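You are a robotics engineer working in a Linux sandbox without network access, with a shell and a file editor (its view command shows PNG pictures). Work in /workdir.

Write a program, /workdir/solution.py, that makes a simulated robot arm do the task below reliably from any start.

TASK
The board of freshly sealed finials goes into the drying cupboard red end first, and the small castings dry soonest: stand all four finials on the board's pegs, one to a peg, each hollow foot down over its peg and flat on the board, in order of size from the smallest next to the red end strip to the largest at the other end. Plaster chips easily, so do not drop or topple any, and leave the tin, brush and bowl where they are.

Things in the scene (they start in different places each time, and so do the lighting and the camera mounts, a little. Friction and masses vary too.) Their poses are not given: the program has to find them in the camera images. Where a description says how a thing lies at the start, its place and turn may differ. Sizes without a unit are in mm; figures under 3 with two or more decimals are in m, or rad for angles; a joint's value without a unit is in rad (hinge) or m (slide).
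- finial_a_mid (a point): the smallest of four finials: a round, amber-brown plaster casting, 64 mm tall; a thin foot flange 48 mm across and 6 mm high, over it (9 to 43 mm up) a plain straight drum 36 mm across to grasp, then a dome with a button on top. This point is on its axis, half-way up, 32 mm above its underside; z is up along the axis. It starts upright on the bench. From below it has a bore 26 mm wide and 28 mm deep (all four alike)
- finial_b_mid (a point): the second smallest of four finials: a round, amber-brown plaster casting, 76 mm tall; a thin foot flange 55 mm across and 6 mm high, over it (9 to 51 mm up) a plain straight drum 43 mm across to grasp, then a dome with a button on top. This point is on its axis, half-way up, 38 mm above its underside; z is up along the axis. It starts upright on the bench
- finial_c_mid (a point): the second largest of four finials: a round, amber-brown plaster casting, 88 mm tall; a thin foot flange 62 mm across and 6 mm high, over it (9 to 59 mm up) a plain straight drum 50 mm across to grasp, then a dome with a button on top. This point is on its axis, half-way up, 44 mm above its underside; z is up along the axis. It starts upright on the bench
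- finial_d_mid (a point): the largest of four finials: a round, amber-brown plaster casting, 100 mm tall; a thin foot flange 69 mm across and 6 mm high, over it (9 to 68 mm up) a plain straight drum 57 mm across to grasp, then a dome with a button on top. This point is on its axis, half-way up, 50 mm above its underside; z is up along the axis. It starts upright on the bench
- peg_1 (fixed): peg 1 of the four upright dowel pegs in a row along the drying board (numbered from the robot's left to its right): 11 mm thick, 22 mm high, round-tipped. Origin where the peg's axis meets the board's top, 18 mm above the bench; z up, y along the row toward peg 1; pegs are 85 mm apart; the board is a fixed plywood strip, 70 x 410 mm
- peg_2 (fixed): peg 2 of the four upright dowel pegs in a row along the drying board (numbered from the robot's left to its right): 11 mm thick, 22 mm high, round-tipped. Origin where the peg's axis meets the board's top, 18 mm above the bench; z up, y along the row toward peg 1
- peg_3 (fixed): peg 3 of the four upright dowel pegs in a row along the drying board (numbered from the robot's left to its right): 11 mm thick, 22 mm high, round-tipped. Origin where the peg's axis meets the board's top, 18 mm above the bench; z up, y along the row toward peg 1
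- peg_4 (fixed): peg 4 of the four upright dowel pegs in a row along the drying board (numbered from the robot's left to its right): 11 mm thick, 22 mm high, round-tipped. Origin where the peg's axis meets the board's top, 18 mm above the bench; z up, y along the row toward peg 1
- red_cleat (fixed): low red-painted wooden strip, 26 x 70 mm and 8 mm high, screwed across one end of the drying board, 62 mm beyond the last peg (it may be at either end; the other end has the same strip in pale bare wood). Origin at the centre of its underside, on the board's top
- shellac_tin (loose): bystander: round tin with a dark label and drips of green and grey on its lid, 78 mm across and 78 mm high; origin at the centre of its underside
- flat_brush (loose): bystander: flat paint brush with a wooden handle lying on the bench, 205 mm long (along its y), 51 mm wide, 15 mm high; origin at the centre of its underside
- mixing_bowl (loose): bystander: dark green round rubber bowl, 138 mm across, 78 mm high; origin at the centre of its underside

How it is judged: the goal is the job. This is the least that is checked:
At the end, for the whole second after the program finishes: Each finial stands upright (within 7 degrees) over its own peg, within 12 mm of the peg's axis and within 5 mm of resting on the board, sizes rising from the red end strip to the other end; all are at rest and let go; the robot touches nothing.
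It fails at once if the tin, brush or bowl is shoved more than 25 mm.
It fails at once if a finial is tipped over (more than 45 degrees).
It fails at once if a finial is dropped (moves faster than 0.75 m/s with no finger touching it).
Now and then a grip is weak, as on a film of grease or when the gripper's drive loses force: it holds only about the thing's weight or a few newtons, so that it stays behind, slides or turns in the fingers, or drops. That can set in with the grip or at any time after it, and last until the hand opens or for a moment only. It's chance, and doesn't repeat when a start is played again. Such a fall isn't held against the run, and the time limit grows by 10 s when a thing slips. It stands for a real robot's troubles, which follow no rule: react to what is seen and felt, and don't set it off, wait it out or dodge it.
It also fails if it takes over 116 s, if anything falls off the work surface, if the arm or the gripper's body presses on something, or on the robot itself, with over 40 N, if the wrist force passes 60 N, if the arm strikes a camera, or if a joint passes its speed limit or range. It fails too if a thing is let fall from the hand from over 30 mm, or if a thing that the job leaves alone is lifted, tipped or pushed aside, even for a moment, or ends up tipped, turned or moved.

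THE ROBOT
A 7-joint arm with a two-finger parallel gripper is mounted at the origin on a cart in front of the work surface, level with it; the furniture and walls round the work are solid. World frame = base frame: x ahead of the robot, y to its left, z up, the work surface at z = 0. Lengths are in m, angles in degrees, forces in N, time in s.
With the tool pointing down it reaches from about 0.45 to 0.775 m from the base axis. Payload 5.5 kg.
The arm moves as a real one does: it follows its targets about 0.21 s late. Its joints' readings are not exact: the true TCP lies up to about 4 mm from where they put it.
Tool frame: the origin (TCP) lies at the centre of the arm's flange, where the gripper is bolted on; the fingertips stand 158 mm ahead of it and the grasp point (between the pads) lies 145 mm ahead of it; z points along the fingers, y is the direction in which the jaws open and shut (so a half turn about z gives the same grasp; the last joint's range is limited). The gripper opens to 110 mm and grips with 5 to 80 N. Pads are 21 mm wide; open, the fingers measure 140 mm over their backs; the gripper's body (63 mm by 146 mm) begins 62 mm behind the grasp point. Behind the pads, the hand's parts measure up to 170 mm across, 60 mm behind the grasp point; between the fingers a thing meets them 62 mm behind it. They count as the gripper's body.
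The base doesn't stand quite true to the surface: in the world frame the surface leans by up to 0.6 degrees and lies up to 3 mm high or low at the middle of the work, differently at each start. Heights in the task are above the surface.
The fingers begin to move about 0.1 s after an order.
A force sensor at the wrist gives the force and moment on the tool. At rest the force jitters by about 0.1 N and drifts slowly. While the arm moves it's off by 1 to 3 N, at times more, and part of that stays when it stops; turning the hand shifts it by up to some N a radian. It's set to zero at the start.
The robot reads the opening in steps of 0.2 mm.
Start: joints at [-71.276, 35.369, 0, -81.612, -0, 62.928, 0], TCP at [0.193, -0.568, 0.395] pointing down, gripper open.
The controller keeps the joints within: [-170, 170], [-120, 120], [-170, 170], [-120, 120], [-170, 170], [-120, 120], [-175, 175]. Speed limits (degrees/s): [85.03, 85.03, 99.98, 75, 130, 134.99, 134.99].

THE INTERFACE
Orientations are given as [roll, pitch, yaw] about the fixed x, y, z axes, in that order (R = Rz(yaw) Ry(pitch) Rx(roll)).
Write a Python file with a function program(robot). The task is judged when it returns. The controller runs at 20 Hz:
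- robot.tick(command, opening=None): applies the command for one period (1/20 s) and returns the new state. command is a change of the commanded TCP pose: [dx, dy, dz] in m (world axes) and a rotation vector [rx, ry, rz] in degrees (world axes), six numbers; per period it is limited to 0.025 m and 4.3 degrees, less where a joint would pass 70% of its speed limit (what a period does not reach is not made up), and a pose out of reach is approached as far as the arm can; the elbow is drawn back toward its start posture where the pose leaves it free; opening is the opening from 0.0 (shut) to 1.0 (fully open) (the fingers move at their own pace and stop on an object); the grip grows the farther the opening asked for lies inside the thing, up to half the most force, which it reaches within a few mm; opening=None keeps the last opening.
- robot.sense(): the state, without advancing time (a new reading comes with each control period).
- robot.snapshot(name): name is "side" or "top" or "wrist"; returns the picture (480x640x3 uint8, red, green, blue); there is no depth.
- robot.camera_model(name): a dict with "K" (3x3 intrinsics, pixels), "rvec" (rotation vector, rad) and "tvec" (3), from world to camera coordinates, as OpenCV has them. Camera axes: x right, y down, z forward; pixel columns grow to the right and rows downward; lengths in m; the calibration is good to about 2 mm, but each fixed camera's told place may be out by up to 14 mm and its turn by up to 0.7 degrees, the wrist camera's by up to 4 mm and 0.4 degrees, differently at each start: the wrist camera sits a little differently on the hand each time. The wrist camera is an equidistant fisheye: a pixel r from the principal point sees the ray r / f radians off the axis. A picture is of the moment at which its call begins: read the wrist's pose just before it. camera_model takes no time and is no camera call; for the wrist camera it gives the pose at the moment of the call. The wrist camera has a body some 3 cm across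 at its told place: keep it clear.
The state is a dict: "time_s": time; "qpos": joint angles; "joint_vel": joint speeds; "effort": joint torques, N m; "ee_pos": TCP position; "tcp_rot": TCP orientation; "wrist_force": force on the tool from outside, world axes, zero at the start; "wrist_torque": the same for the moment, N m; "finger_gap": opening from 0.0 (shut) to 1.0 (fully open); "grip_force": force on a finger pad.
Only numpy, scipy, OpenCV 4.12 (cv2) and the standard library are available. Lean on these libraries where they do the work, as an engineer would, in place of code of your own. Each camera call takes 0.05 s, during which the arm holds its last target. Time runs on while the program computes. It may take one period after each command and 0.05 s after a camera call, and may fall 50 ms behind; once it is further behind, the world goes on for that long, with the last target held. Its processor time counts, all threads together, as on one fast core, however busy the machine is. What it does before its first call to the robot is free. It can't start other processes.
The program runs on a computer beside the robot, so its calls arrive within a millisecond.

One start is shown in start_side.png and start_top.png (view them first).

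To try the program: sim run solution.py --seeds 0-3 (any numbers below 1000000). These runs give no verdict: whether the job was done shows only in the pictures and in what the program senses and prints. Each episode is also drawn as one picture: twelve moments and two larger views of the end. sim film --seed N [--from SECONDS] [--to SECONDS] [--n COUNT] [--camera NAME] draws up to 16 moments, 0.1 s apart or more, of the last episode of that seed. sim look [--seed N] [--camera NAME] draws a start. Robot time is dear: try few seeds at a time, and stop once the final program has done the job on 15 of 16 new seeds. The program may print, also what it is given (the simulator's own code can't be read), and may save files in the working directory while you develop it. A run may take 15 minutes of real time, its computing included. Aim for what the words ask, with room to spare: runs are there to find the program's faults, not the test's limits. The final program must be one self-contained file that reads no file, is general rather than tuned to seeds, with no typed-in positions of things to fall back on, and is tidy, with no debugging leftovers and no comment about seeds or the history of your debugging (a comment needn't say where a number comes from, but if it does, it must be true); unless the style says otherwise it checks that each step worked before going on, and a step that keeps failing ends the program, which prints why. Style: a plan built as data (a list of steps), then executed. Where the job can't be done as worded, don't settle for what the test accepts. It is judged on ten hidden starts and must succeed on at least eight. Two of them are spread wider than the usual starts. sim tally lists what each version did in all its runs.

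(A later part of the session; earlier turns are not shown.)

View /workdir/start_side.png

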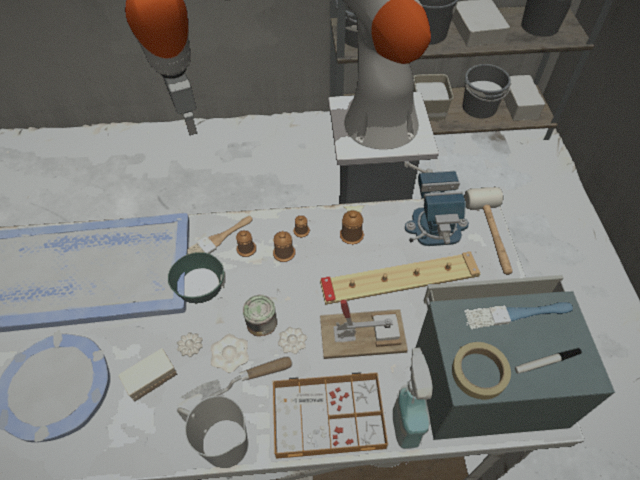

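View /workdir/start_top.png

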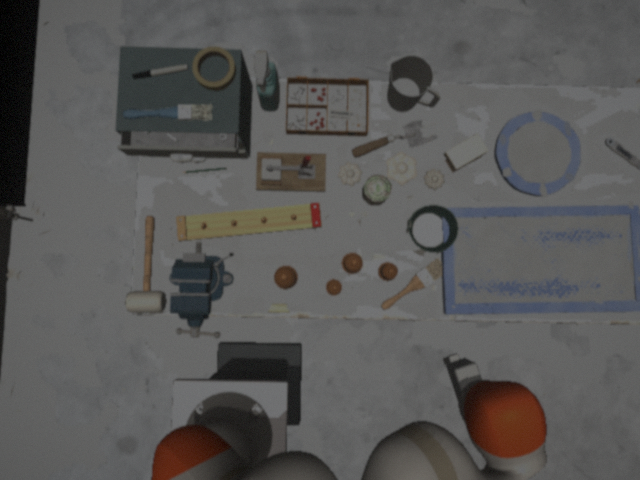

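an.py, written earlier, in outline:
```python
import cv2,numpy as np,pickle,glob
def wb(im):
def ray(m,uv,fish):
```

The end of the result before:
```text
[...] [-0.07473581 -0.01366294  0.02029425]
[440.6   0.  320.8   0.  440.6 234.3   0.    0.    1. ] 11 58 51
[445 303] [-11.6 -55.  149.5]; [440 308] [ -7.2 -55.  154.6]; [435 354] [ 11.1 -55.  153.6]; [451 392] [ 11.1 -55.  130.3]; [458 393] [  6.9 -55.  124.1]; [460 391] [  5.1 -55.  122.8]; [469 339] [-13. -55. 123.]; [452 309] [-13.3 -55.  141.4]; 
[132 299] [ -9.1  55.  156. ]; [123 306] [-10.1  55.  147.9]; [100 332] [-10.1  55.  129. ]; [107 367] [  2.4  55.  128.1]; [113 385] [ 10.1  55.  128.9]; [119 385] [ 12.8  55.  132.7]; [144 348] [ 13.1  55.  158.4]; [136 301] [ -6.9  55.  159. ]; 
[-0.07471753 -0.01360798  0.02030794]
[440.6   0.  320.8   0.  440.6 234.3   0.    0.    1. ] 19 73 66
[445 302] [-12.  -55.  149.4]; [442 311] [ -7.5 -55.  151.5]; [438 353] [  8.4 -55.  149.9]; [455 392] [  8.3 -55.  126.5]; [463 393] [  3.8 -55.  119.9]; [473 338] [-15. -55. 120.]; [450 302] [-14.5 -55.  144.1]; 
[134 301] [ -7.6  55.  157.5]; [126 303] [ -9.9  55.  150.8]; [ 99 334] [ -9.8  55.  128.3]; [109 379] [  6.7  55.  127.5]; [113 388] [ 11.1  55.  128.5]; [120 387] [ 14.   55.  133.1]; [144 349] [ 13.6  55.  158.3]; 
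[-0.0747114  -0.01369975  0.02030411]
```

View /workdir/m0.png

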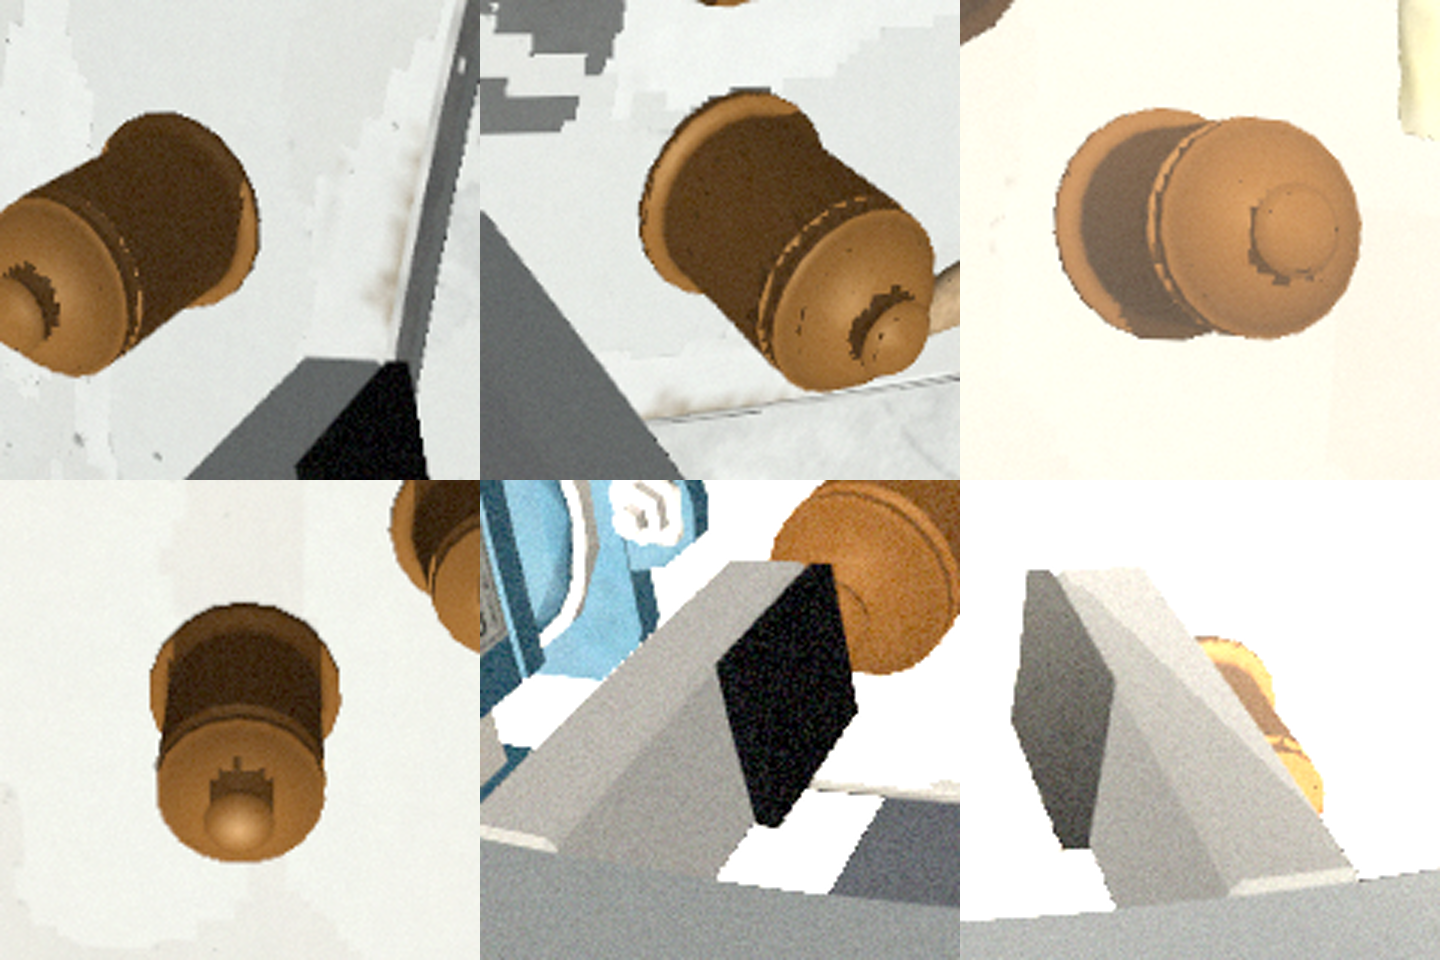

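```bash
cd /workdir; cat > vis.py <<'E'
import math
from collections import namedtuple

import cv2
import numpy as np
from scipy import ndimage, optimize
from scipy.spatial.transform import Rotation

cv2.setNumThreads(1)
UP = np.array([0.0, 0.0, 1.0])
GRASP_AHEAD, TIP_AHEAD = 0.145, 0.158
MAX_GAP, PAD_WIDTH = 0.110, 0.021
BOARD_LENGTH, BOARD_WIDTH, BOARD_TOP = 0.410, 0.070, 0.018
PEG_PITCH, PEG_HEIGHT = 0.085, 0.022
STRIP_AT, STRIP_WIDTH, STRIP_HEIGHT = 1.5 * PEG_PITCH + 0.062, 0.026, 0.008

class Shape:
    """A finial as a solid of revolution, with a table of distances to its surface."""
    CELL, MARGIN = 0.00025, 0.06

    def __init__(self, name, height, flange, drum, drum_top, q=(0.76,0.91,1.0,0.4,0.93)):
        self.name, self.height, self.drum_top = name, height, drum_top
        self.flange_r, self.drum_r = flange / 2, drum / 2
        self.grip_height = drum_top - 0.013
        r, z = np.meshgrid(np.arange(0, 0.1, self.CELL), np.arange(-self.MARGIN, height + self.MARGIN, self.CELL))
        R=self.drum_r
        solid = (z >= 0) & (z <= 0.006) & (r <= self.flange_r)
        solid |= (z >= 0) & (z <= q[0]*height) & (r <= R)
        solid |= np.hypot(r / (R*q[2]), (z - q[0]*height) / ((q[1]-q[0])*height)) <= 1
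        solid |= np.hypot(r / (q[3] * R), (z - q[4] * height) / ((1-q[4]) * height)) <= 1
        outside, inside = (cv2.distanceTransform(m.astype(np.uint8), cv2.DIST_L2, cv2.DIST_MASK_PRECISE) for m in (~solid, solid))
        self.table = (np.where(solid, 0.5 - inside, outside - 0.5) * self.CELL).astype(np.float32)

    def miss(self, foot, axis, eye, rays):
        """How far each ray passes outside the finial (negative: through it)."""
        start = eye - foot
        z0, dz, along = start @ axis, rays @ axis, rays @ start
        best = dz * self.height / 2 - along
        for reach, count in ((0.06, 41), (0.003, 13)):
            t = best[:, None] + np.linspace(-reach, reach, count)
            z = z0 + t * dz[:, None]
            r = np.sqrt(np.maximum(start @ start + 2 * t * along[:, None] + t * t - z * z, 0))
            d = cv2.remap(self.table, np.float32(r / self.CELL), np.float32((z + self.MARGIN) / self.CELL),
                          cv2.INTER_LINEAR, borderMode=cv2.BORDER_REPLICATE)
            best = t[np.arange(len(t)), d.argmin(1)]
        return d.min(1).astype(float)

DIMS=[("smallest", 0.064, 0.048, 0.036, 0.043), ("second smallest", 0.076, 0.055, 0.043, 0.051),
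          ("second largest", 0.088, 0.062, 0.050, 0.059), ("largest", 0.100, 0.069, 0.057, 0.068)]
SHAPES = [Shape(*d) for d in DIMS]

class View:
    """One picture with its camera geometry and the colour cues taken from it."""

    def __init__(self, image, model, fisheye):
        self.image, self.fisheye = image, fisheye
        K = np.asarray(model["K"], float)
        self.focal, self.centre = np.diag(K)[:2], K[:2, 2]
        self.turn = Rotation.from_rotvec(np.ravel(model["rvec"])).as_matrix()
        self.eye = -self.turn.T @ np.ravel(model["tvec"])
        log = cv2.LUT(image, np.log(np.arange(256, dtype=np.float32) + 6))
        lit = image[::8, ::8].min(2) > 40
        def ratio(a, b):
            cue = log[..., a] - log[..., b]
            return cv2.GaussianBlur(cue - np.median(cue[::8, ::8][lit]), (0, 0), 1.0)
        self.warmth, self.redness = ratio(0, 2), ratio(0, 1)
        self.bright = cv2.cvtColor(image, cv2.COLOR_RGB2GRAY)

    def rays(self, pixels):
        xy = (pixels - self.centre) / self.focal
        r = np.maximum(np.linalg.norm(xy, axis=-1, keepdims=True), 1e-9)
        off_axis = r if self.fisheye else np.arctan(r)
        return np.concatenate([xy / r * np.sin(off_axis), np.cos(off_axis)], -1) @ self.turn

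    def project(self, points):
        p = (np.asarray(points) - self.eye) @ self.turn.T
        r = np.maximum(np.linalg.norm(p[..., :2], axis=-1, keepdims=True), 1e-9)
        scale = np.arctan2(r, p[..., 2:]) / r if self.fisheye else 1 / p[..., 2:]
        return p[..., :2] * scale * self.focal + self.centre

    def sample(self, cue, points):
        pixels = np.float32(self.project(points))
        shape = pixels.shape[:-1]
        return cv2.remap(cue, pixels.reshape(-1, shape[-1], 2), None, cv2.INTER_LINEAR).reshape(shape)

    def edges(self, cue, contrast=0.1):
        gx, gy = (cv2.Sobel(cue, cv2.CV_32F, *d, scale=1000 / 8) for d in ((1, 0), (0, 1)))
        found = cv2.Canny(gx.astype(np.int16), gy.astype(np.int16), 250 * contrast, 400 * contrast, L2gradient=True)
        found[cv2.erode(cv2.blur(self.bright, (3, 3)), np.ones((5, 5))) < 12] = 0
        v, u = np.nonzero(found)
        slope = cv2.magnitude(gx, gy)
        inward = np.c_[gx[v, u], gy[v, u]] / slope[v, u, None]
        pixels = np.c_[u, v].astype(float)
        a, b, c = (ndimage.map_coordinates(slope, (pixels + k * inward).T[::-1], order=1, mode="nearest") for k in (-1, 0, 1))
        pixels += inward * np.clip((c - a) / np.maximum(4 * b - 2 * a - 2 * c, 1e-6), -1, 1)[:, None]
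        return self.rays(pixels), self.rays(pixels + inward)


def fit_outline(miss, guess, spread, edges, gates, pixel):
    """Fit parameters so that the edge rays graze a solid; returns them and the rays that do."""
    rays, inner = edges
    params, spread = np.array(guess, float), np.array(spread, float)
    for gate in gates:
        d = miss(params, rays)
        near = rays[(np.abs(d) < max(gate, 2 * pixel)) & (d - miss(params, inner) > 0.6 * pixel)]
        if len(near) < 12:
            return params, near[:0]
        near = near[::1 + len(near) // 250]
        scale = max(gate / 4, pixel / 2)
        def cost(p):
            e = miss(p, near) / scale
            return np.r_[np.sign(e) * np.sqrt(np.log1p(e * e)), (p - guess) / spread]
        def jac(p):
            c = cost(p)
            return np.transpose([(cost(p + h) - c) / h.sum() for h in 1e-4 * np.eye(len(p))])
        params = optimize.least_squares(cost, params, jac, x_scale=spread, max_nfev=8, ftol=1e-3).x
    d = miss(params, rays)
    return params, rays[(np.abs(d) < max(pixel, 0.0006)) & (d - miss(params, inner) > 0.6 * pixel)]
E
cat > an3.py <<'E'
from vis import *
import vis,time
from an import D
def ff(v,E,sh,xy,zs=0.003):
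    c=np.r_[xy,sh.height/2]-v.eye;dist=np.linalg.norm(c)
    k=E[0]@c/dist>np.cos(0.085/dist)
    p,inl=fit_outline(lambda p,r:sh.miss(p,UP,v.eye,r),np.r_[xy,0],[.02,.02,zs],(E[0][k],E[1][k]),[.012,.005,.002],dist/440)
    return p,inl
samples=[]
for o in D:
    v=View(o[0][2],o[0][1],False)
    n,l,st,ce=cv2.connectedComponentsWithStats(cv2.morphologyEx((v.warmth>0.7).astype(np.uint8),cv2.MORPH_OPEN,np.ones((8,8))))
    C=sorted([(st[i,4],*ce[i]) for i in range(1,n) if st[i,4]<900])
    XY=[]
    for a,u,w in C:
        r=v.rays(np.array([u,w]));XY.append((v.eye+r*(0.03-v.eye[2])/r[2])[:2])
    print(np.round(C),np.round(XY,3))
    V=[View(x[2],x[1],True) for x in o[3:9]];t=time.time();Es=[v.edges(v.warmth) for v in V];print((time.time()-t)/6,[len(e[0]) for e in Es])
    for sh,xy in zip(SHAPES,XY):
        for k,(v,E) in enumerate(zip(V,Es)):
            u=v.project(np.r_[xy,0.04])
            if not(40<u[0]<600 and 40<u[1]<300):continue
            t=time.time();p,inl=ff(v,E,sh,xy);p,inl=ff(v,E,sh,p[:2])
            print(sh.name,k,(p*1000).round(1),len(inl),round(time.time()-t,3))
            samples.append((v,E,SHAPES.index(sh),p))
S=[]
for v,E,i,p in samples:
    d=SHAPES[i].miss(p,UP,v.eye,E[0]);k=(np.abs(d)<0.003)&(d-SHAPES[i].miss(p,UP,v.eye,E[1])>0.0004);S.append((E[0][k],E[1][k]))
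def tot(q):
    sh=[Shape(*d,q=q) for d in DIMS];T=0
    for (v,E,i,p),e in zip(samples,S):
        pp,_=fit_outline(lambda p,r:sh[i].miss(p,UP,v.eye,r),p,[.02,.02,.02],e,[.002],0.0008)
        T+=np.log1p((sh[i].miss(pp,UP,v.eye,e[0])/0.0004)**2).sum()
    return T
q0=np.array((0.76,0.91,1.0,0.4,0.93));print(tot(q0))
r=optimize.minimize(tot,q0,method='Nelder-Mead',options=dict(maxfev=120,initial_simplex=np.vstack([q0,q0+np.diag([.03,.02,.03,.05,.01])])));print(r.x,r.fun)
sh=[Shape(*d,q=r.x) for d in DIMS];T=[]
for (v,E,i,p),e in zip(samples,S):
    pp,_=fit_outline(lambda p,r:sh[i].miss(p,UP,v.eye,r),p,[.02,.02,.02],e,[.002],0.0008);print(i,(pp*1000).round(1))
    im=v.image[...,::-1].copy();u=v.project(pp+[0,0,.04]).astype(int)
    im=cv2.resize(im,None,fx=2,fy=2);d=sh[i].miss(pp,UP,v.eye,e[0])
    for q,dd in zip(v.project(v.eye+e[0]),d):cv2.circle(im,(int(q[0]*2+1),int(q[1]*2+1)),1,(0,255,0) if abs(dd)<.0005 else (0,0,255) if dd>0 else (255,0,0),-1)
    T.append(cv2.getRectSubPix(im,(256,256),(float(u[0]*2),float(u[1]*2))))
T=T[:30];T+=[T[0]*0]*(30-len(T))
cv2.imwrite('m0.png',np.vstack([np.hstack(T[i:i+6]) for i in range(0,30,6)]))
E
python3 an3.py
```

View /workdir/m0.png

```text
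[[ 72. 170. 230.]
 [ 88. 289. 248.]
 [157. 371. 297.]
 [219. 266. 272.]
 [316. 422. 246.]] [[ 0.545  0.191]
 [ 0.489 -0.131]
 [ 0.353 -0.351]
 [ 0.426 -0.066]
 [ 0.489 -0.494]]
0.013313094774881998 [7334, 6470, 5976, 6779, 3670, 6891]
smallest 1 [548.3 188.9  -0.7] 23 0.149
smallest 2 [547.9 190.    5.2] 19 0.182
second smallest 0 [ 502.5 -138.1   -2.2] 54 0.183
second smallest 1 [ 497. -143.   -0.] 45 0.158
second smallest 3 [ 488.8 -131.1   11.4] 44 0.26
largest 0 [439.5 -73.7   4.9] 86 0.229
largest 1 [435.4 -73.9   2.6] 65 0.137
largest 5 [435.1 -77.3 -11.7] 87 0.224
[[ 81. 298. 277.]
 [ 88. 220. 204.]
 [136. 280. 255.]
 [203. 331. 268.]
 [285. 370. 265.]] [[ 0.439 -0.155]
 [ 0.652  0.062]
 [ 0.501 -0.104]
 [ 0.461 -0.248]
 [ 0.466 -0.356]]
0.015599966049194336 [9973, 7967, 7179, 11147, 7495, 9647]
smallest 0 [ 423.8 -154.5  -16.6] 173 0.256
smallest 1 [ 424.2 -162.2  -12.2] 170 0.245
smallest 3 [ 424.7 -157.4  -11. ] 235 0.302
smallest 4 [ 429.1 -151.1  -11.4] 241 0.254
second smallest 1 [647.4  61.4   3.6] 23 0.16
second smallest 2 [6.52e+02 6.46e+01 3.00e-01] 15 0.155
second smallest 5 [651.6  71.2   5.1] 21 0.181
second largest 0 [ 494.8 -103.3   -3.7] 65 0.179
second largest 1 [ 500.7 -109.6   -3.1] 60 0.2
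second largest 2 [ 489.  -106.6    4.4] 87 0.194
second largest 3 [ 491.1 -100.9   -9.7] 58 0.212
second largest 5 [ 500.1 -105.6   -6.9] 77 0.213
largest 0 [ 461.  -254.5   -2.7] 65 0.193
largest 1 [ 462.5 -249.1   -1.7] 67 0.169
largest 3 [ 445.8 -253.    -7.1] 79 0.267
largest 4 [ 459.1 -253.1   -5.2] 70 0.241
[[ 64. 206. 224.]
 [ 88. 342. 284.]
 [146. 311. 286.]
 [237. 382. 251.]
 [335. 404. 289.]] [[ 0.597  0.106]
 [ 0.432 -0.27 ]
 [ 0.428 -0.183]
 [ 0.521 -0.379]
 [ 0.418 -0.437]]
0.011917789777119955 [9111, 7106, 5959, 9025, 5350, 7372]
smallest 1 [596.1  94.1  -0.6] 33 0.141
smallest 2 [601.5  95.2   1.1] 18 0.178
second smallest 0 [ 432.7 -271.8   -0.7] 50 0.159
second smallest 1 [ 432.9 -266.9   -2.3] 50 0.148
second smallest 3 [ 433.2 -272.5   -3.4] 67 0.229
second smallest 4 [ 433.8 -273.3   -2.6] 61 0.264
second largest 0 [ 428.3 -187.6   -2.1] 57 0.183
second largest 1 [ 431.5 -185.5    1.3] 55 0.179
second largest 4 [ 428.5 -183.8   -7.3] 76 0.226
largest 0 [ 520.1 -377.8   -4.7] 60 0.165
largest 1 [ 521.1 -374.8   -6.9] 66 0.16
largest 3 [ 523.4 -382.9  -10.2] 81 0.253
5490.8861490720665
[0.78715472 0.93811163 0.94280007 0.40349527 0.93447772] 5308.697658266412
0 [548.3 188.9  -0.6]
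0 [552.2 183.9  17.9]
1 [ 501.4 -136.3   -9.6]
1 [ 4.97e+02 -1.43e+02  1.00e-01]
1 [ 490.3 -132.4   18.2]
3 [439.4 -73.6   4.5]
3 [435.4 -74.    2.9]
3 [433.8 -77.6 -16.7]
0 [ 423.  -153.7  -18.9]
0 [ 423.4 -162.6  -14. ]
0 [ 424.6 -157.4  -11.2]
0 [ 429.  -150.8  -12. ]
1 [646.3  58.7  15.3]
1 [6.52e+02 6.46e+01 3.00e-01]
1 [650.7  71.    8.5]
2 [492.  -98.7 -17.1]
2 [ 501.  -110.2   -2. ]
2 [ 489.2 -106.4    4.7]
2 [483.3 -93.8 -42.8]
2 [ 500.  -105.9   -7.2]
3 [ 460.5 -253.7   -3.4]
3 [ 465.6 -247.     4.6]
3 [ 445.9 -252.5   -8.5]
3 [ 458.9 -252.4   -9.3]
0 [596.   89.4  11.8]
0 [600.6  94.4   2.2]
1 [ 4.330e+02 -2.716e+02  3.000e-01]
1 [ 433.1 -266.8   -2.3]
1 [ 433.4 -272.1   -2.9]
1 [ 433.4 -273.5   -3.2]
2 [ 428.4 -187.9   -2.2]
2 [ 433.6 -184.7    5. ]
2 [ 429.4 -183.9   -5.4]
3 [ 519.7 -377.1   -4.4]
3 [ 521.9 -373.9   -6.4]
3 [ 523.9 -382.4   -9. ]
```

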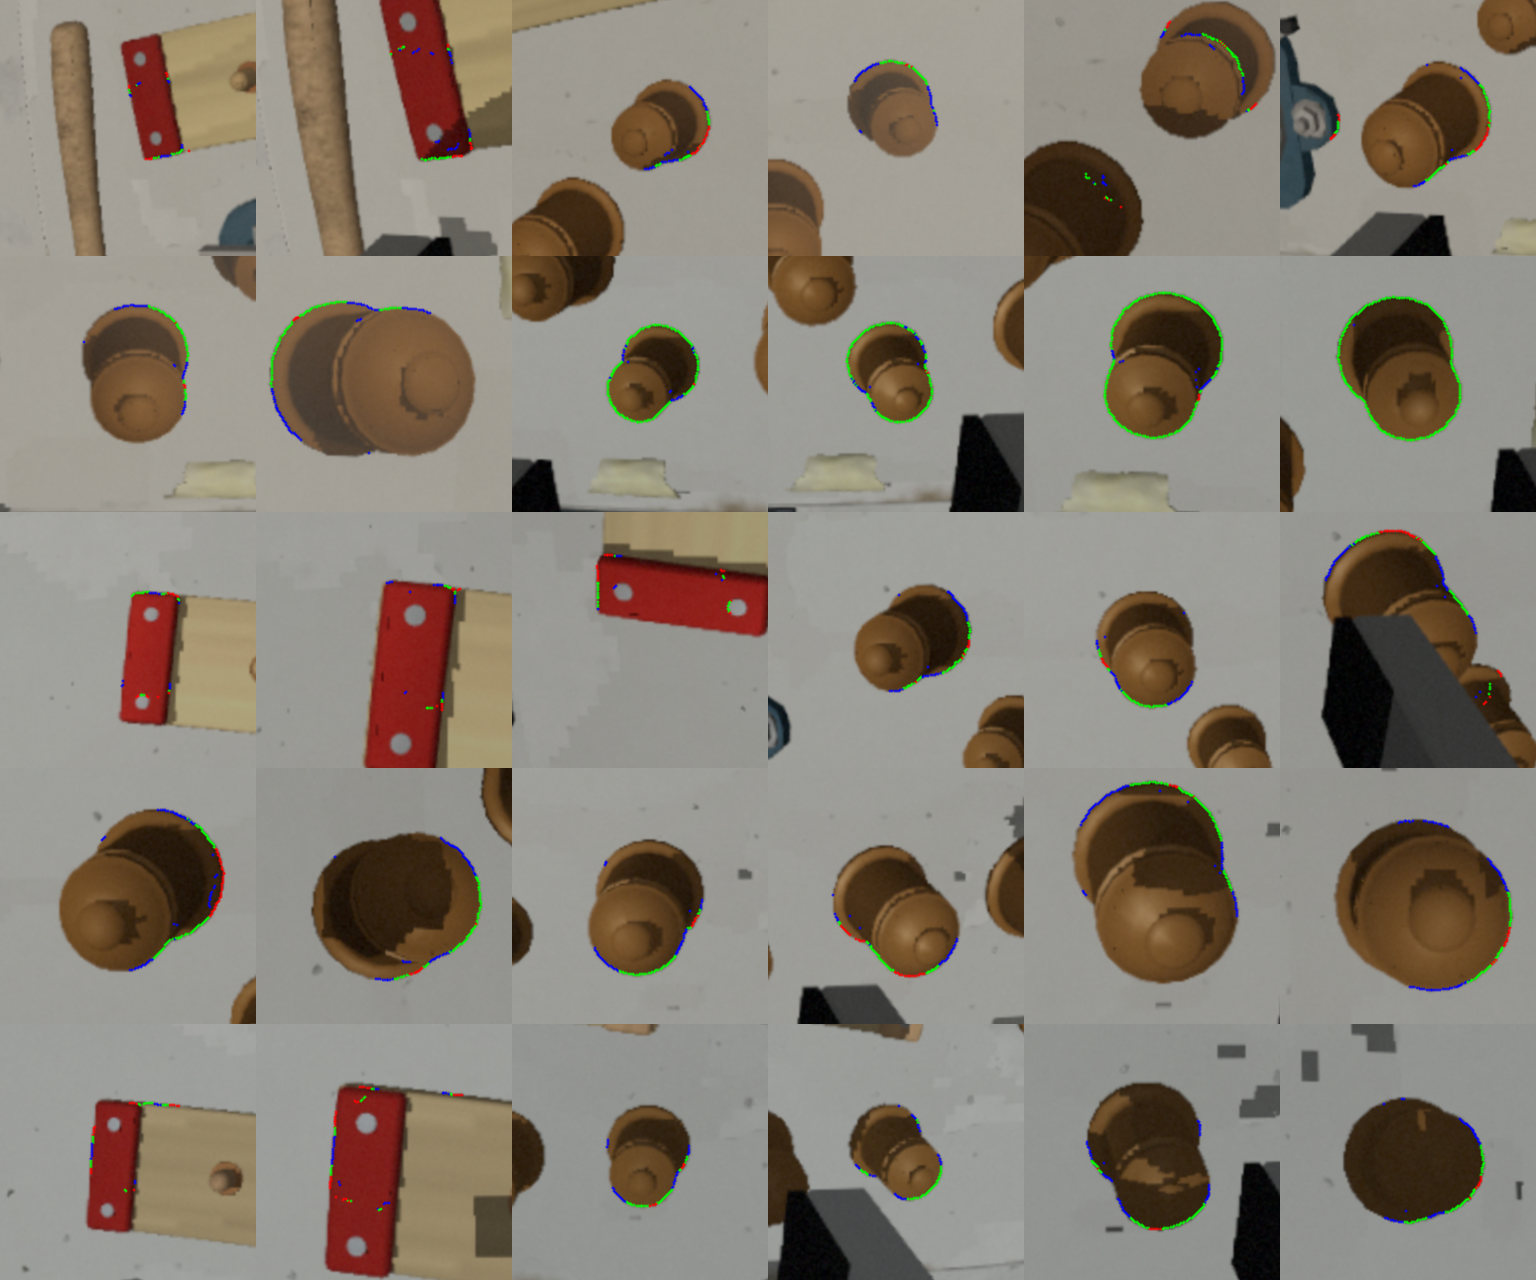

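```bash
cd /workdir; python3 - <<'E'
s=open('vis.py').read()
a=s.index("    def edges(");b=s.index("def fit_outline")
s=s[:a]+'''    def edges(self):
        """Rays through the borders of warm-coloured things, and rays one pixel inside them."""
        blue = cv2.GaussianBlur(np.float32(self.image[..., 2]), (0, 0), 0.7)
        gx, gy = (-cv2.Sobel(blue, cv2.CV_32F, *d) for d in ((1, 0), (0, 1)))
        v, u = np.nonzero(cv2.Canny(np.int16(gx), np.int16(gy), 16, 28, L2gradient=True))
        slope = cv2.magnitude(gx, gy)
        pixels, inward = np.c_[u, v].astype(float), np.c_[gx[v, u], gy[v, u]] / slope[v, u, None]

        def across(cue, step):
            return ndimage.map_coordinates(cue, (pixels + step * inward).T[::-1], order=1, mode="nearest")

        inside = across(self.warmth, 2.5)
        keep = (inside > 0.25) & (inside - across(self.warmth, -2.5) > 0.17)
        pixels, inward = pixels[keep], inward[keep]
        a, b, c = (across(slope, step) for step in (-1, 0, 1))
        pixels += inward * np.clip((c - a) / np.maximum(4 * b - 2 * a - 2 * c, 1e-6), -1, 1)[:, None]
        return self.rays(pixels), self.rays(pixels + inward)


'''+s[b:]
open('vis.py','w').write(s)
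s=open('an3.py').read()
s=s.replace("v.edges(v.warmth)","v.edges()").replace("if st[i,4]<900])","if st[i,4]<900 and v.redness[l==i].mean()<0.7])").replace("            print(sh.name","            0 and print(sh.name")
open('an3.py','w').write(s)
E
python3 an3.py
```

View /workdir/m0.png

```text
[[ 88. 289. 248.]
 [157. 371. 297.]
 [219. 266. 272.]
 [316. 422. 246.]] [[ 0.489 -0.131]
 [ 0.353 -0.351]
 [ 0.426 -0.066]
 [ 0.489 -0.494]]
0.01345205307006836 [2135, 2660, 2660, 2324, 1926, 2255]
[[ 81. 298. 277.]
 [136. 280. 255.]
 [203. 331. 268.]
 [285. 370. 265.]] [[ 0.439 -0.155]
 [ 0.501 -0.104]
 [ 0.461 -0.248]
 [ 0.466 -0.356]]
0.009829521179199219 [2991, 3717, 2985, 3724, 2856, 2349]
[[ 88. 342. 284.]
 [146. 311. 286.]
 [237. 382. 251.]
 [335. 404. 289.]] [[ 0.432 -0.27 ]
 [ 0.428 -0.183]
 [ 0.521 -0.379]
 [ 0.418 -0.437]]
0.009202917416890463 [2199, 3043, 2828, 2987, 2177, 1974]
2752.975407144648
[0.75350359 0.89372461 0.99801504 0.42560763 0.9383977 ] 2524.8319179622504
0 [ 498.3 -139.6  -11.1]
0 [ 499.2 -146.1   -9.6]
0 [ 500.  -142.7   -6.3]
2 [432.5 -71.1 -11.9]
2 [433.3 -78.3 -10.7]
2 [440.6 -79.3  -6.1]
3 [ 497.4 -513.1   -8.3]
0 [ 425.  -155.7  -12.8]
0 [ 425.2 -161.8   -9.5]
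0 [ 426.  -158.    -7.8]
0 [ 429.6 -152.    -8.5]
1 [ 490.6 -104.4  -11.9]
1 [ 490.5 -110.    -9. ]
1 [ 490.4 -110.4   -4.4]
1 [ 491.6 -106.7   -6.6]
1 [ 493.2 -104.9   -5.2]
2 [ 449.2 -253.   -11.1]
2 [ 448.2 -258.2  -11.2]
2 [ 450.  -254.4   -7. ]
2 [ 453.  -249.2   -8.4]
3 [ 454.1 -362.5  -10.1]
3 [ 452.9 -367.3  -10.4]
3 [ 454.4 -363.8   -7.8]
0 [ 421.6 -271.7   -7.1]
0 [ 422.8 -277.2   -6.3]
0 [ 424.2 -274.6   -1.1]
0 [ 427.7 -270.7   -1.5]
1 [ 416.7 -181.5   -7.3]
1 [ 417.8 -188.2   -6.6]
1 [ 422.8 -181.2   -2.6]
2 [ 516.6 -383.7   -3.3]
2 [ 517.  -388.7   -7.6]
2 [ 517.9 -386.2   -3.2]
3 [ 409.4 -443.4   -7.4]
```

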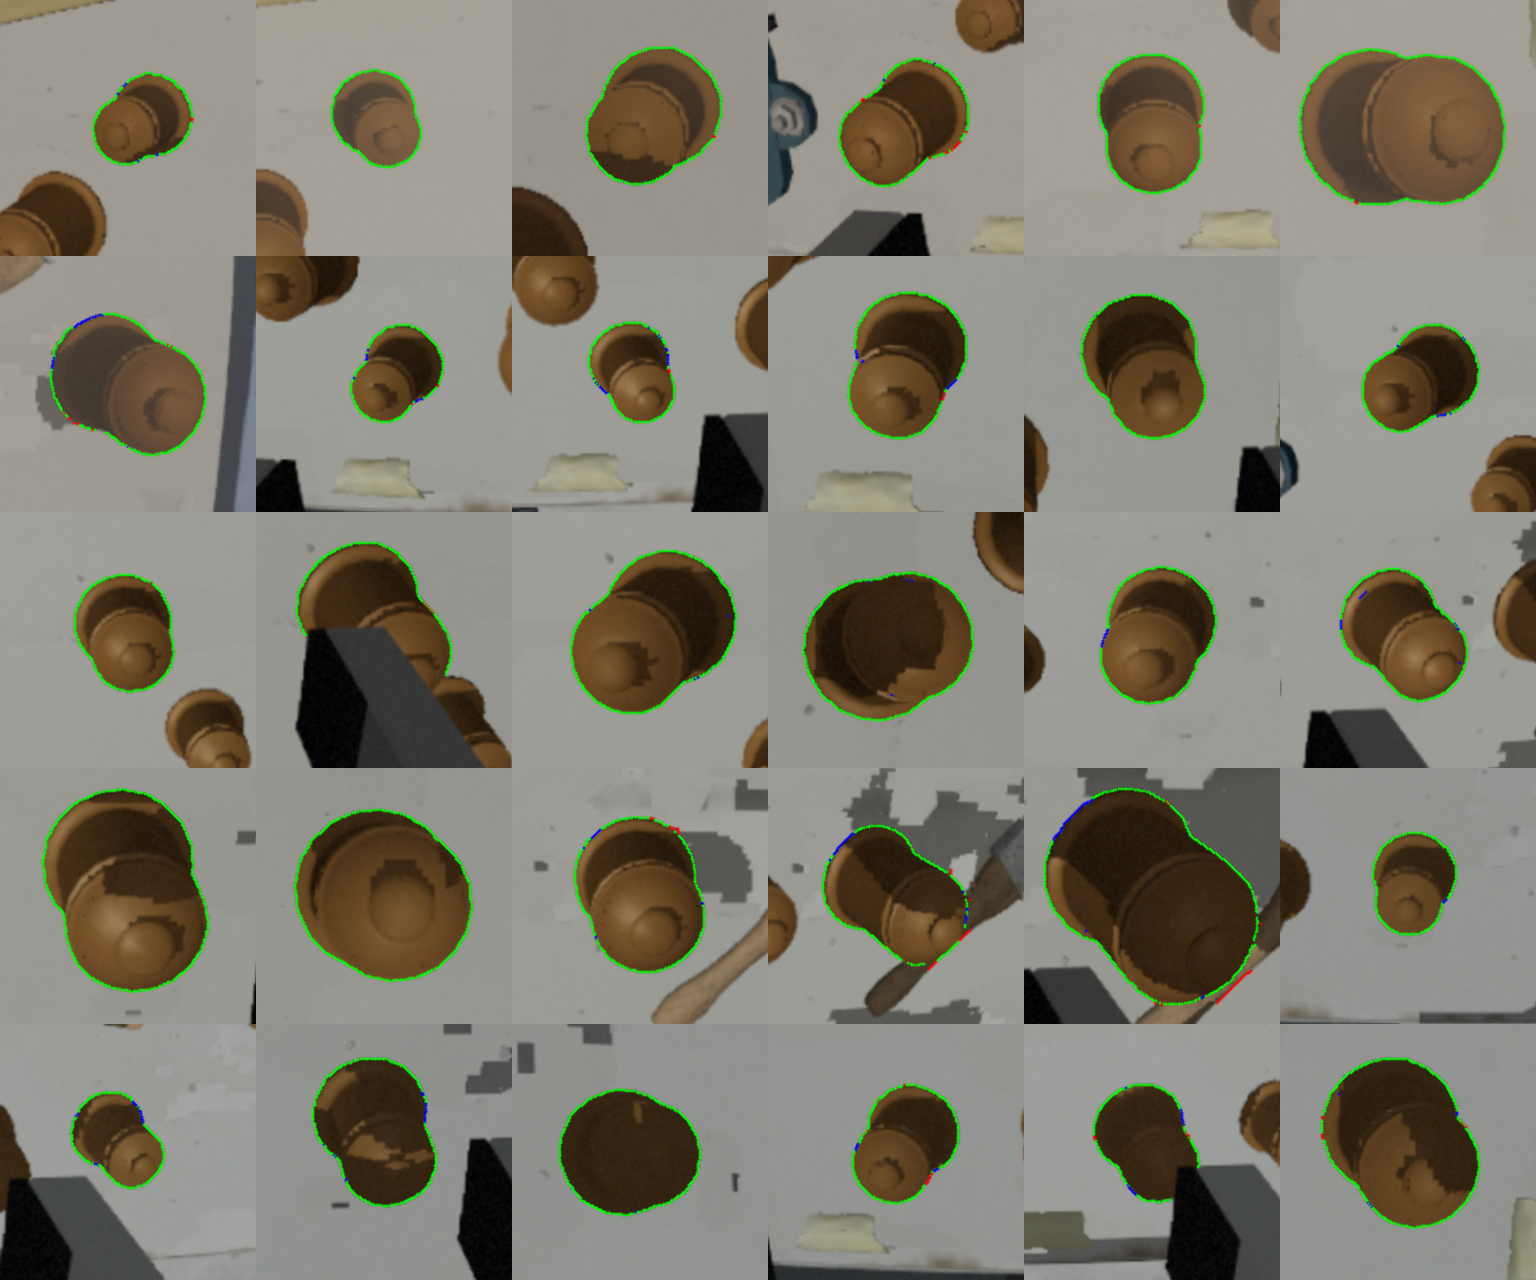

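```bash
cd /workdir; python3 - <<'E'
s=open('vis.py').read()
s=s.replace("q=(0.76,0.91,1.0,0.4,0.93)","q=(0.755,0.895,1.0,0.425,0.938)")
s+='''

def flat_map(view, cue, height, low, high, cell):
    """A cue redrawn on the level plane at a height; rows run along x and columns along y."""
    x, y = np.meshgrid(np.arange(low[0], high[0], cell), np.arange(low[1], high[1], cell), indexing="ij")
    points = np.dstack([x, y, np.full_like(x, height)])
    return view.sample(cue, points), points

def heading(angle):
    return np.array([math.cos(angle), math.sin(angle), 0.0])

def board_miss(params, eye, rays):
    along, across = heading(params[3]), heading(params[3] + math.pi / 2)
    out = np.inf
    slabs = [(z, 0, BOARD_LENGTH) for z in (-BOARD_TOP, 0)] + [(STRIP_HEIGHT, STRIP_AT, STRIP_WIDTH)]
    for z, middle, length in slabs:
        p = eye - params[:3] + rays * ((params[2] + z - eye[2]) / rays[:, 2:])
        a, b = np.abs(np.abs(p @ along) - middle) - length / 2, np.abs(p @ across) - BOARD_WIDTH / 2
        out = np.minimum(out, np.maximum(a, b))
    return out

def spot_board(view):
    cell=0.005
    warm, points = flat_map(view, view.warmth, BOARD_TOP, (0.2,-0.8), (1.0,0.6), cell)
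    warm = np.float32(warm > 0.2)
    u, v = np.meshgrid(*[np.arange(-48, 49) * cell] * 2, indexing="ij")
    best = (-np.inf,)
    for angle in np.radians(np.arange(0, 180, 3)):
        c, s = math.cos(angle), math.sin(angle)
        d = np.maximum(np.abs(u * c + v * s) - BOARD_LENGTH / 2, np.abs(v * c - u * s) - BOARD_WIDTH / 2)
        inside, rim = d < 0, (d > 0) & (d < 0.02)
        score = cv2.filter2D(warm, -1, np.float32(inside / inside.sum() - rim / rim.sum()))
        at = np.unravel_index(score.argmax(), score.shape)
        if score[at] > best[0]:
            best = score[at], points[at], angle
    return best

def pad_shift(views, poses, gap):
    ts = np.linspace(0.15, 0.85, 8)
    steps = np.arange(-0.006, 0.00601, 0.0005)
    shifts = np.stack(np.meshgrid(steps, steps, steps), -1).reshape(-1, 3)
    w = PAD_WIDTH / 2
    pts, outs = [], []
    for side in (-1, 1):
        y = side * gap / 2
        for a, b, out in (((-w, y, TIP_AHEAD), (w, y, TIP_AHEAD), (0, -side, 0)),
                          ((w, y, TIP_AHEAD), (w, y, TIP_AHEAD - 0.024), (0, -side, 0)),
                          ((-w, y, TIP_AHEAD), (-w, y + side * 0.004, TIP_AHEAD), (-1, 0, 0))):
            pts += list(np.linspace(a, b, 10)[1:-1]); outs += [out] * 8
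    pts, outs = np.array(pts), np.array(outs) * 0.0004
    img = np.log(10 + np.mean([np.float32(v.bright) for v in views], 0))
    p, R = poses[-1]; v = views[-1]
    P = pts + shifts[:, None]
    sc = (v.sample(img, p + (P + outs) @ R.T) - v.sample(img, p + (P - outs) @ R.T)).mean(1)
    good = sc > 0.9 * sc.max()
    return np.average(shifts[good], 0, sc[good] - 0.9 * sc.max()), sc.max()
'''
s=s.replace("return d.min(1).astype(float)","return d.min(1).astype(float)+OFF[0]").replace("UP =","OFF=[0.00045]\nUP =")
open('vis.py','w').write(s)
E
cat > an4.py <<'E'
from vis import *
import vis,time
from an import D
def ff(v,E,sh,xy,zs=0.02):
    c=np.r_[xy,sh.height/2]-v.eye;dist=np.linalg.norm(c)
    k=E[0]@c/dist>np.cos(0.085/dist)
    p,inl=fit_outline(lambda p,r:sh.miss(p,UP,v.eye,r),np.r_[xy,0],[.02,.02,zs],(E[0][k],E[1][k]),[.012,.005,.002],dist/440)
    return p,inl
T=[]
for o in D:
    v=View(o[0][2],o[0][1],False)
    t=time.time();sc,bp,ang=spot_board(v);print('board',sc,bp,np.degrees(ang),time.time()-t)
    n,l,st,ce=cv2.connectedComponentsWithStats(cv2.morphologyEx((v.warmth>0.7).astype(np.uint8),cv2.MORPH_OPEN,np.ones((8,8))))
    C=sorted([(st[i,4],*ce[i]) for i in range(1,n) if st[i,4]<900 and v.redness[l==i].mean()<0.7])
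    XY=[]
    for a,u,w in C:
        r=v.rays(np.array([u,w]));XY.append((v.eye+r*(0.03-v.eye[2])/r[2])[:2])
    V=[View(x[2],x[1],True) for x in o[3:9]];Es=[v.edges() for v in V]
    PS=[(x[3]['ee_pos'],Rotation.from_euler('xyz',x[3]['tcp_rot'],degrees=True).as_matrix()) for x in o[3:9]]
    for k in range(6):
        t=time.time();s,q=pad_shift(V[k:k+1],PS[k:k+1],0.11);print('pad',(s*1000).round(1),round(q,2),round(time.time()-t,2))
    s,q=pad_shift(V,PS,0.11)
    for v,(p,R) in zip(V,PS): v.eye=v.eye-R@s
    for k,(v,E) in enumerate(zip(V,Es)):
        p,inl=fit_outline(lambda p,r:board_miss(p,v.eye,r),np.r_[bp,ang],[.03,.03,.01,.1],E,[.03,.015,.005,.002],v.eye[2]/440)
        print('board',k,(p[:3]*1000).round(1),np.degrees(p[3]).round(2),len(inl))
        if k in(1,2,3):
          for j in range(4):
            c=p[:3]+heading(p[3])*(j-1.5)*PEG_PITCH;u=v.project(c)
            im=cv2.resize(cv2.getRectSubPix(v.image[...,::-1].copy(),(41,41),tuple(u)),None,fx=3,fy=3)
            for a in np.arange(0,6.28,.4):
                q=(v.project(c+heading(a)*0.009)-u)*3+61;cv2.circle(im,tuple(q.round().astype(int).tolist()),1,(0,255,0),-1)
            q=(v.project(c+UP*0.0165)-u)*3+61;cv2.circle(im,tuple(q.round().astype(int).tolist()),1,(255,0,0),-1)
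            T.append(im)
    for sh,xy in zip(SHAPES,XY):
        for k,(v,E) in enumerate(zip(V,Es)):
            u=v.project(np.r_[xy,0.04])
            if not(40<u[0]<600 and 40<u[1]<300):continue
            p,inl=ff(v,E,sh,xy);p,inl=ff(v,E,sh,p[:2])
            print(sh.name,k,(p*1000).round(1),len(inl))
cv2.imwrite('m0.png',np.vstack([np.hstack(T[i:i+12]) for i in range(0,36,12)]))
E
python3 an4.py
```

View /workdir/m0.png

```text
board 0.89648056 [0.575 0.01  0.018] 99.0 1.3927209377288818
pad [ 1.2  2.5 -1.4] 1.2 1.5
pad [ 1.1  2.5 -1.5] 1.25 0.48
pad [ 1.   2.5 -1.7] 1.29 0.47
pad [ 1.   2.5 -1.4] 1.2 0.46
pad [ 1.   2.5 -1.6] 1.52 0.47
pad [ 1.   2.5 -1.5] 1.27 0.69
board 0 [587.8  -8.8  16.4] 97.64 543
board 1 [589.3  -9.2  15.7] 97.66 852
board 2 [589.7  -9.1  15. ] 97.67 1131
board 3 [588.9  -9.8  15. ] 97.66 750
board 4 [595.3  -6.3   4.7] 97.65 523
board 5 [590.5  -8.5  15. ] 97.66 916
smallest 0 [ 501.2 -145.3   -4. ] 177
smallest 1 [ 502.6 -147.1   -2.5] 172
smallest 3 [ 502.5 -146.6   -1.7] 257
second largest 0 [435.7 -76.8  -7.5] 237
second largest 1 [436.8 -80.6  -6.5] 226
second largest 5 [439.9 -80.2  -3.5] 333
largest 0 [ 499.5 -513.3   -4.9] 261
board 0.90405536 [ 0.625 -0.12   0.018] 84.0 1.3656904697418213
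pad [ 2.7 -0.8 -0.2] 1.37 1.11
pad [ 2.6 -1.  -0.2] 1.44 0.46
pad [ 2.2 -0.7 -0.4] 1.46 0.47
pad [ 2.5 -0.8 -0.5] 1.51 0.47
pad [ 2.5 -1.  -0.3] 1.56 0.46
pad [ 2.  -1.  -0.5] 1.35 0.48
board 0 [ 616.3 -130.4   17.3] 82.65 796
board 1 [ 616.4 -129.6   17.1] 82.65 880
board 2 [ 616.3 -129.5   17.6] 82.69 911
board 3 [ 616.4 -129.4   17.1] 82.66 1053
board 4 [ 619.8 -130.6    6.9] 82.57 769
board 5 [ 616.6 -127.3   15.1] 82.65 694
smallest 0 [ 430.5 -157.6   -4.6] 173
smallest 1 [ 430.3 -159.4   -3.6] 171
smallest 3 [ 431.2 -158.    -2.1] 237
smallest 4 [ 431.7 -156.9   -2.4] 243
second smallest 0 [ 494.7 -106.7   -4.9] 207
second smallest 1 [ 495.1 -108.3   -2.2] 199
second smallest 3 [ 495.4 -107.4   -1.9] 307
second smallest 5 [ 4.953e+02 -1.069e+02 -4.000e-01] 288
second largest 0 [ 453.6 -252.9   -5.3] 234
second largest 1 [ 452.9 -254.7   -5.7] 240
second largest 3 [ 454.2 -252.8   -3. ] 336
second largest 4 [ 454.4 -252.    -4. ] 324
largest 0 [ 458.4 -360.9   -4.8] 253
largest 1 [ 457.7 -362.2   -4.4] 252
largest 3 [ 458.5 -360.8   -4.2] 370
board 0.9595401 [ 0.57  -0.075  0.018] 81.0 1.38027024269104
pad [ 1.6 -1.5 -2.3] 1.36 1.06
pad [ 1.7 -1.5 -2.5] 1.32 0.45
pad [ 1.5 -1.5 -2.4] 1.78 0.44
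pad [ 1.5 -1.5 -2.5] 1.76 0.46
pad [ 1.5 -1.5 -2.5] 1.89 0.46
pad [ 1.6 -1.5 -2.5] 1.51 0.46
board 0 [559.6 -79.3  17.9] 81.67 654
board 1 [561.2 -78.5  18.8] 81.67 850
board 2 [561.  -77.9  14.9] 81.76 986
board 3 [560.9 -79.7  19.7] 81.69 932
board 4 [562.8 -80.9  17.7] 81.6 747
board 5 [563.4 -79.   18.1] 81.7 789
smallest 0 [ 426.4 -271.    -0.9] 167
smallest 1 [ 428.2 -271.6   -0. ] 175
smallest 4 [ 430.3 -272.3    1.9] 240
second smallest 0 [ 421.1 -182.2   -2.5] 208
second smallest 1 [ 422.2 -185.    -2.9] 181
second smallest 4 [ 4.254e+02 -1.842e+02 -1.000e-01] 301
second largest 0 [ 519.3 -381.1    0.8] 231
second largest 1 [ 519.9 -383.2   -4.5] 227
second largest 3 [ 520.2 -382.5   -1.7] 341
largest 0 [ 413.  -440.5   -4.9] 237
```

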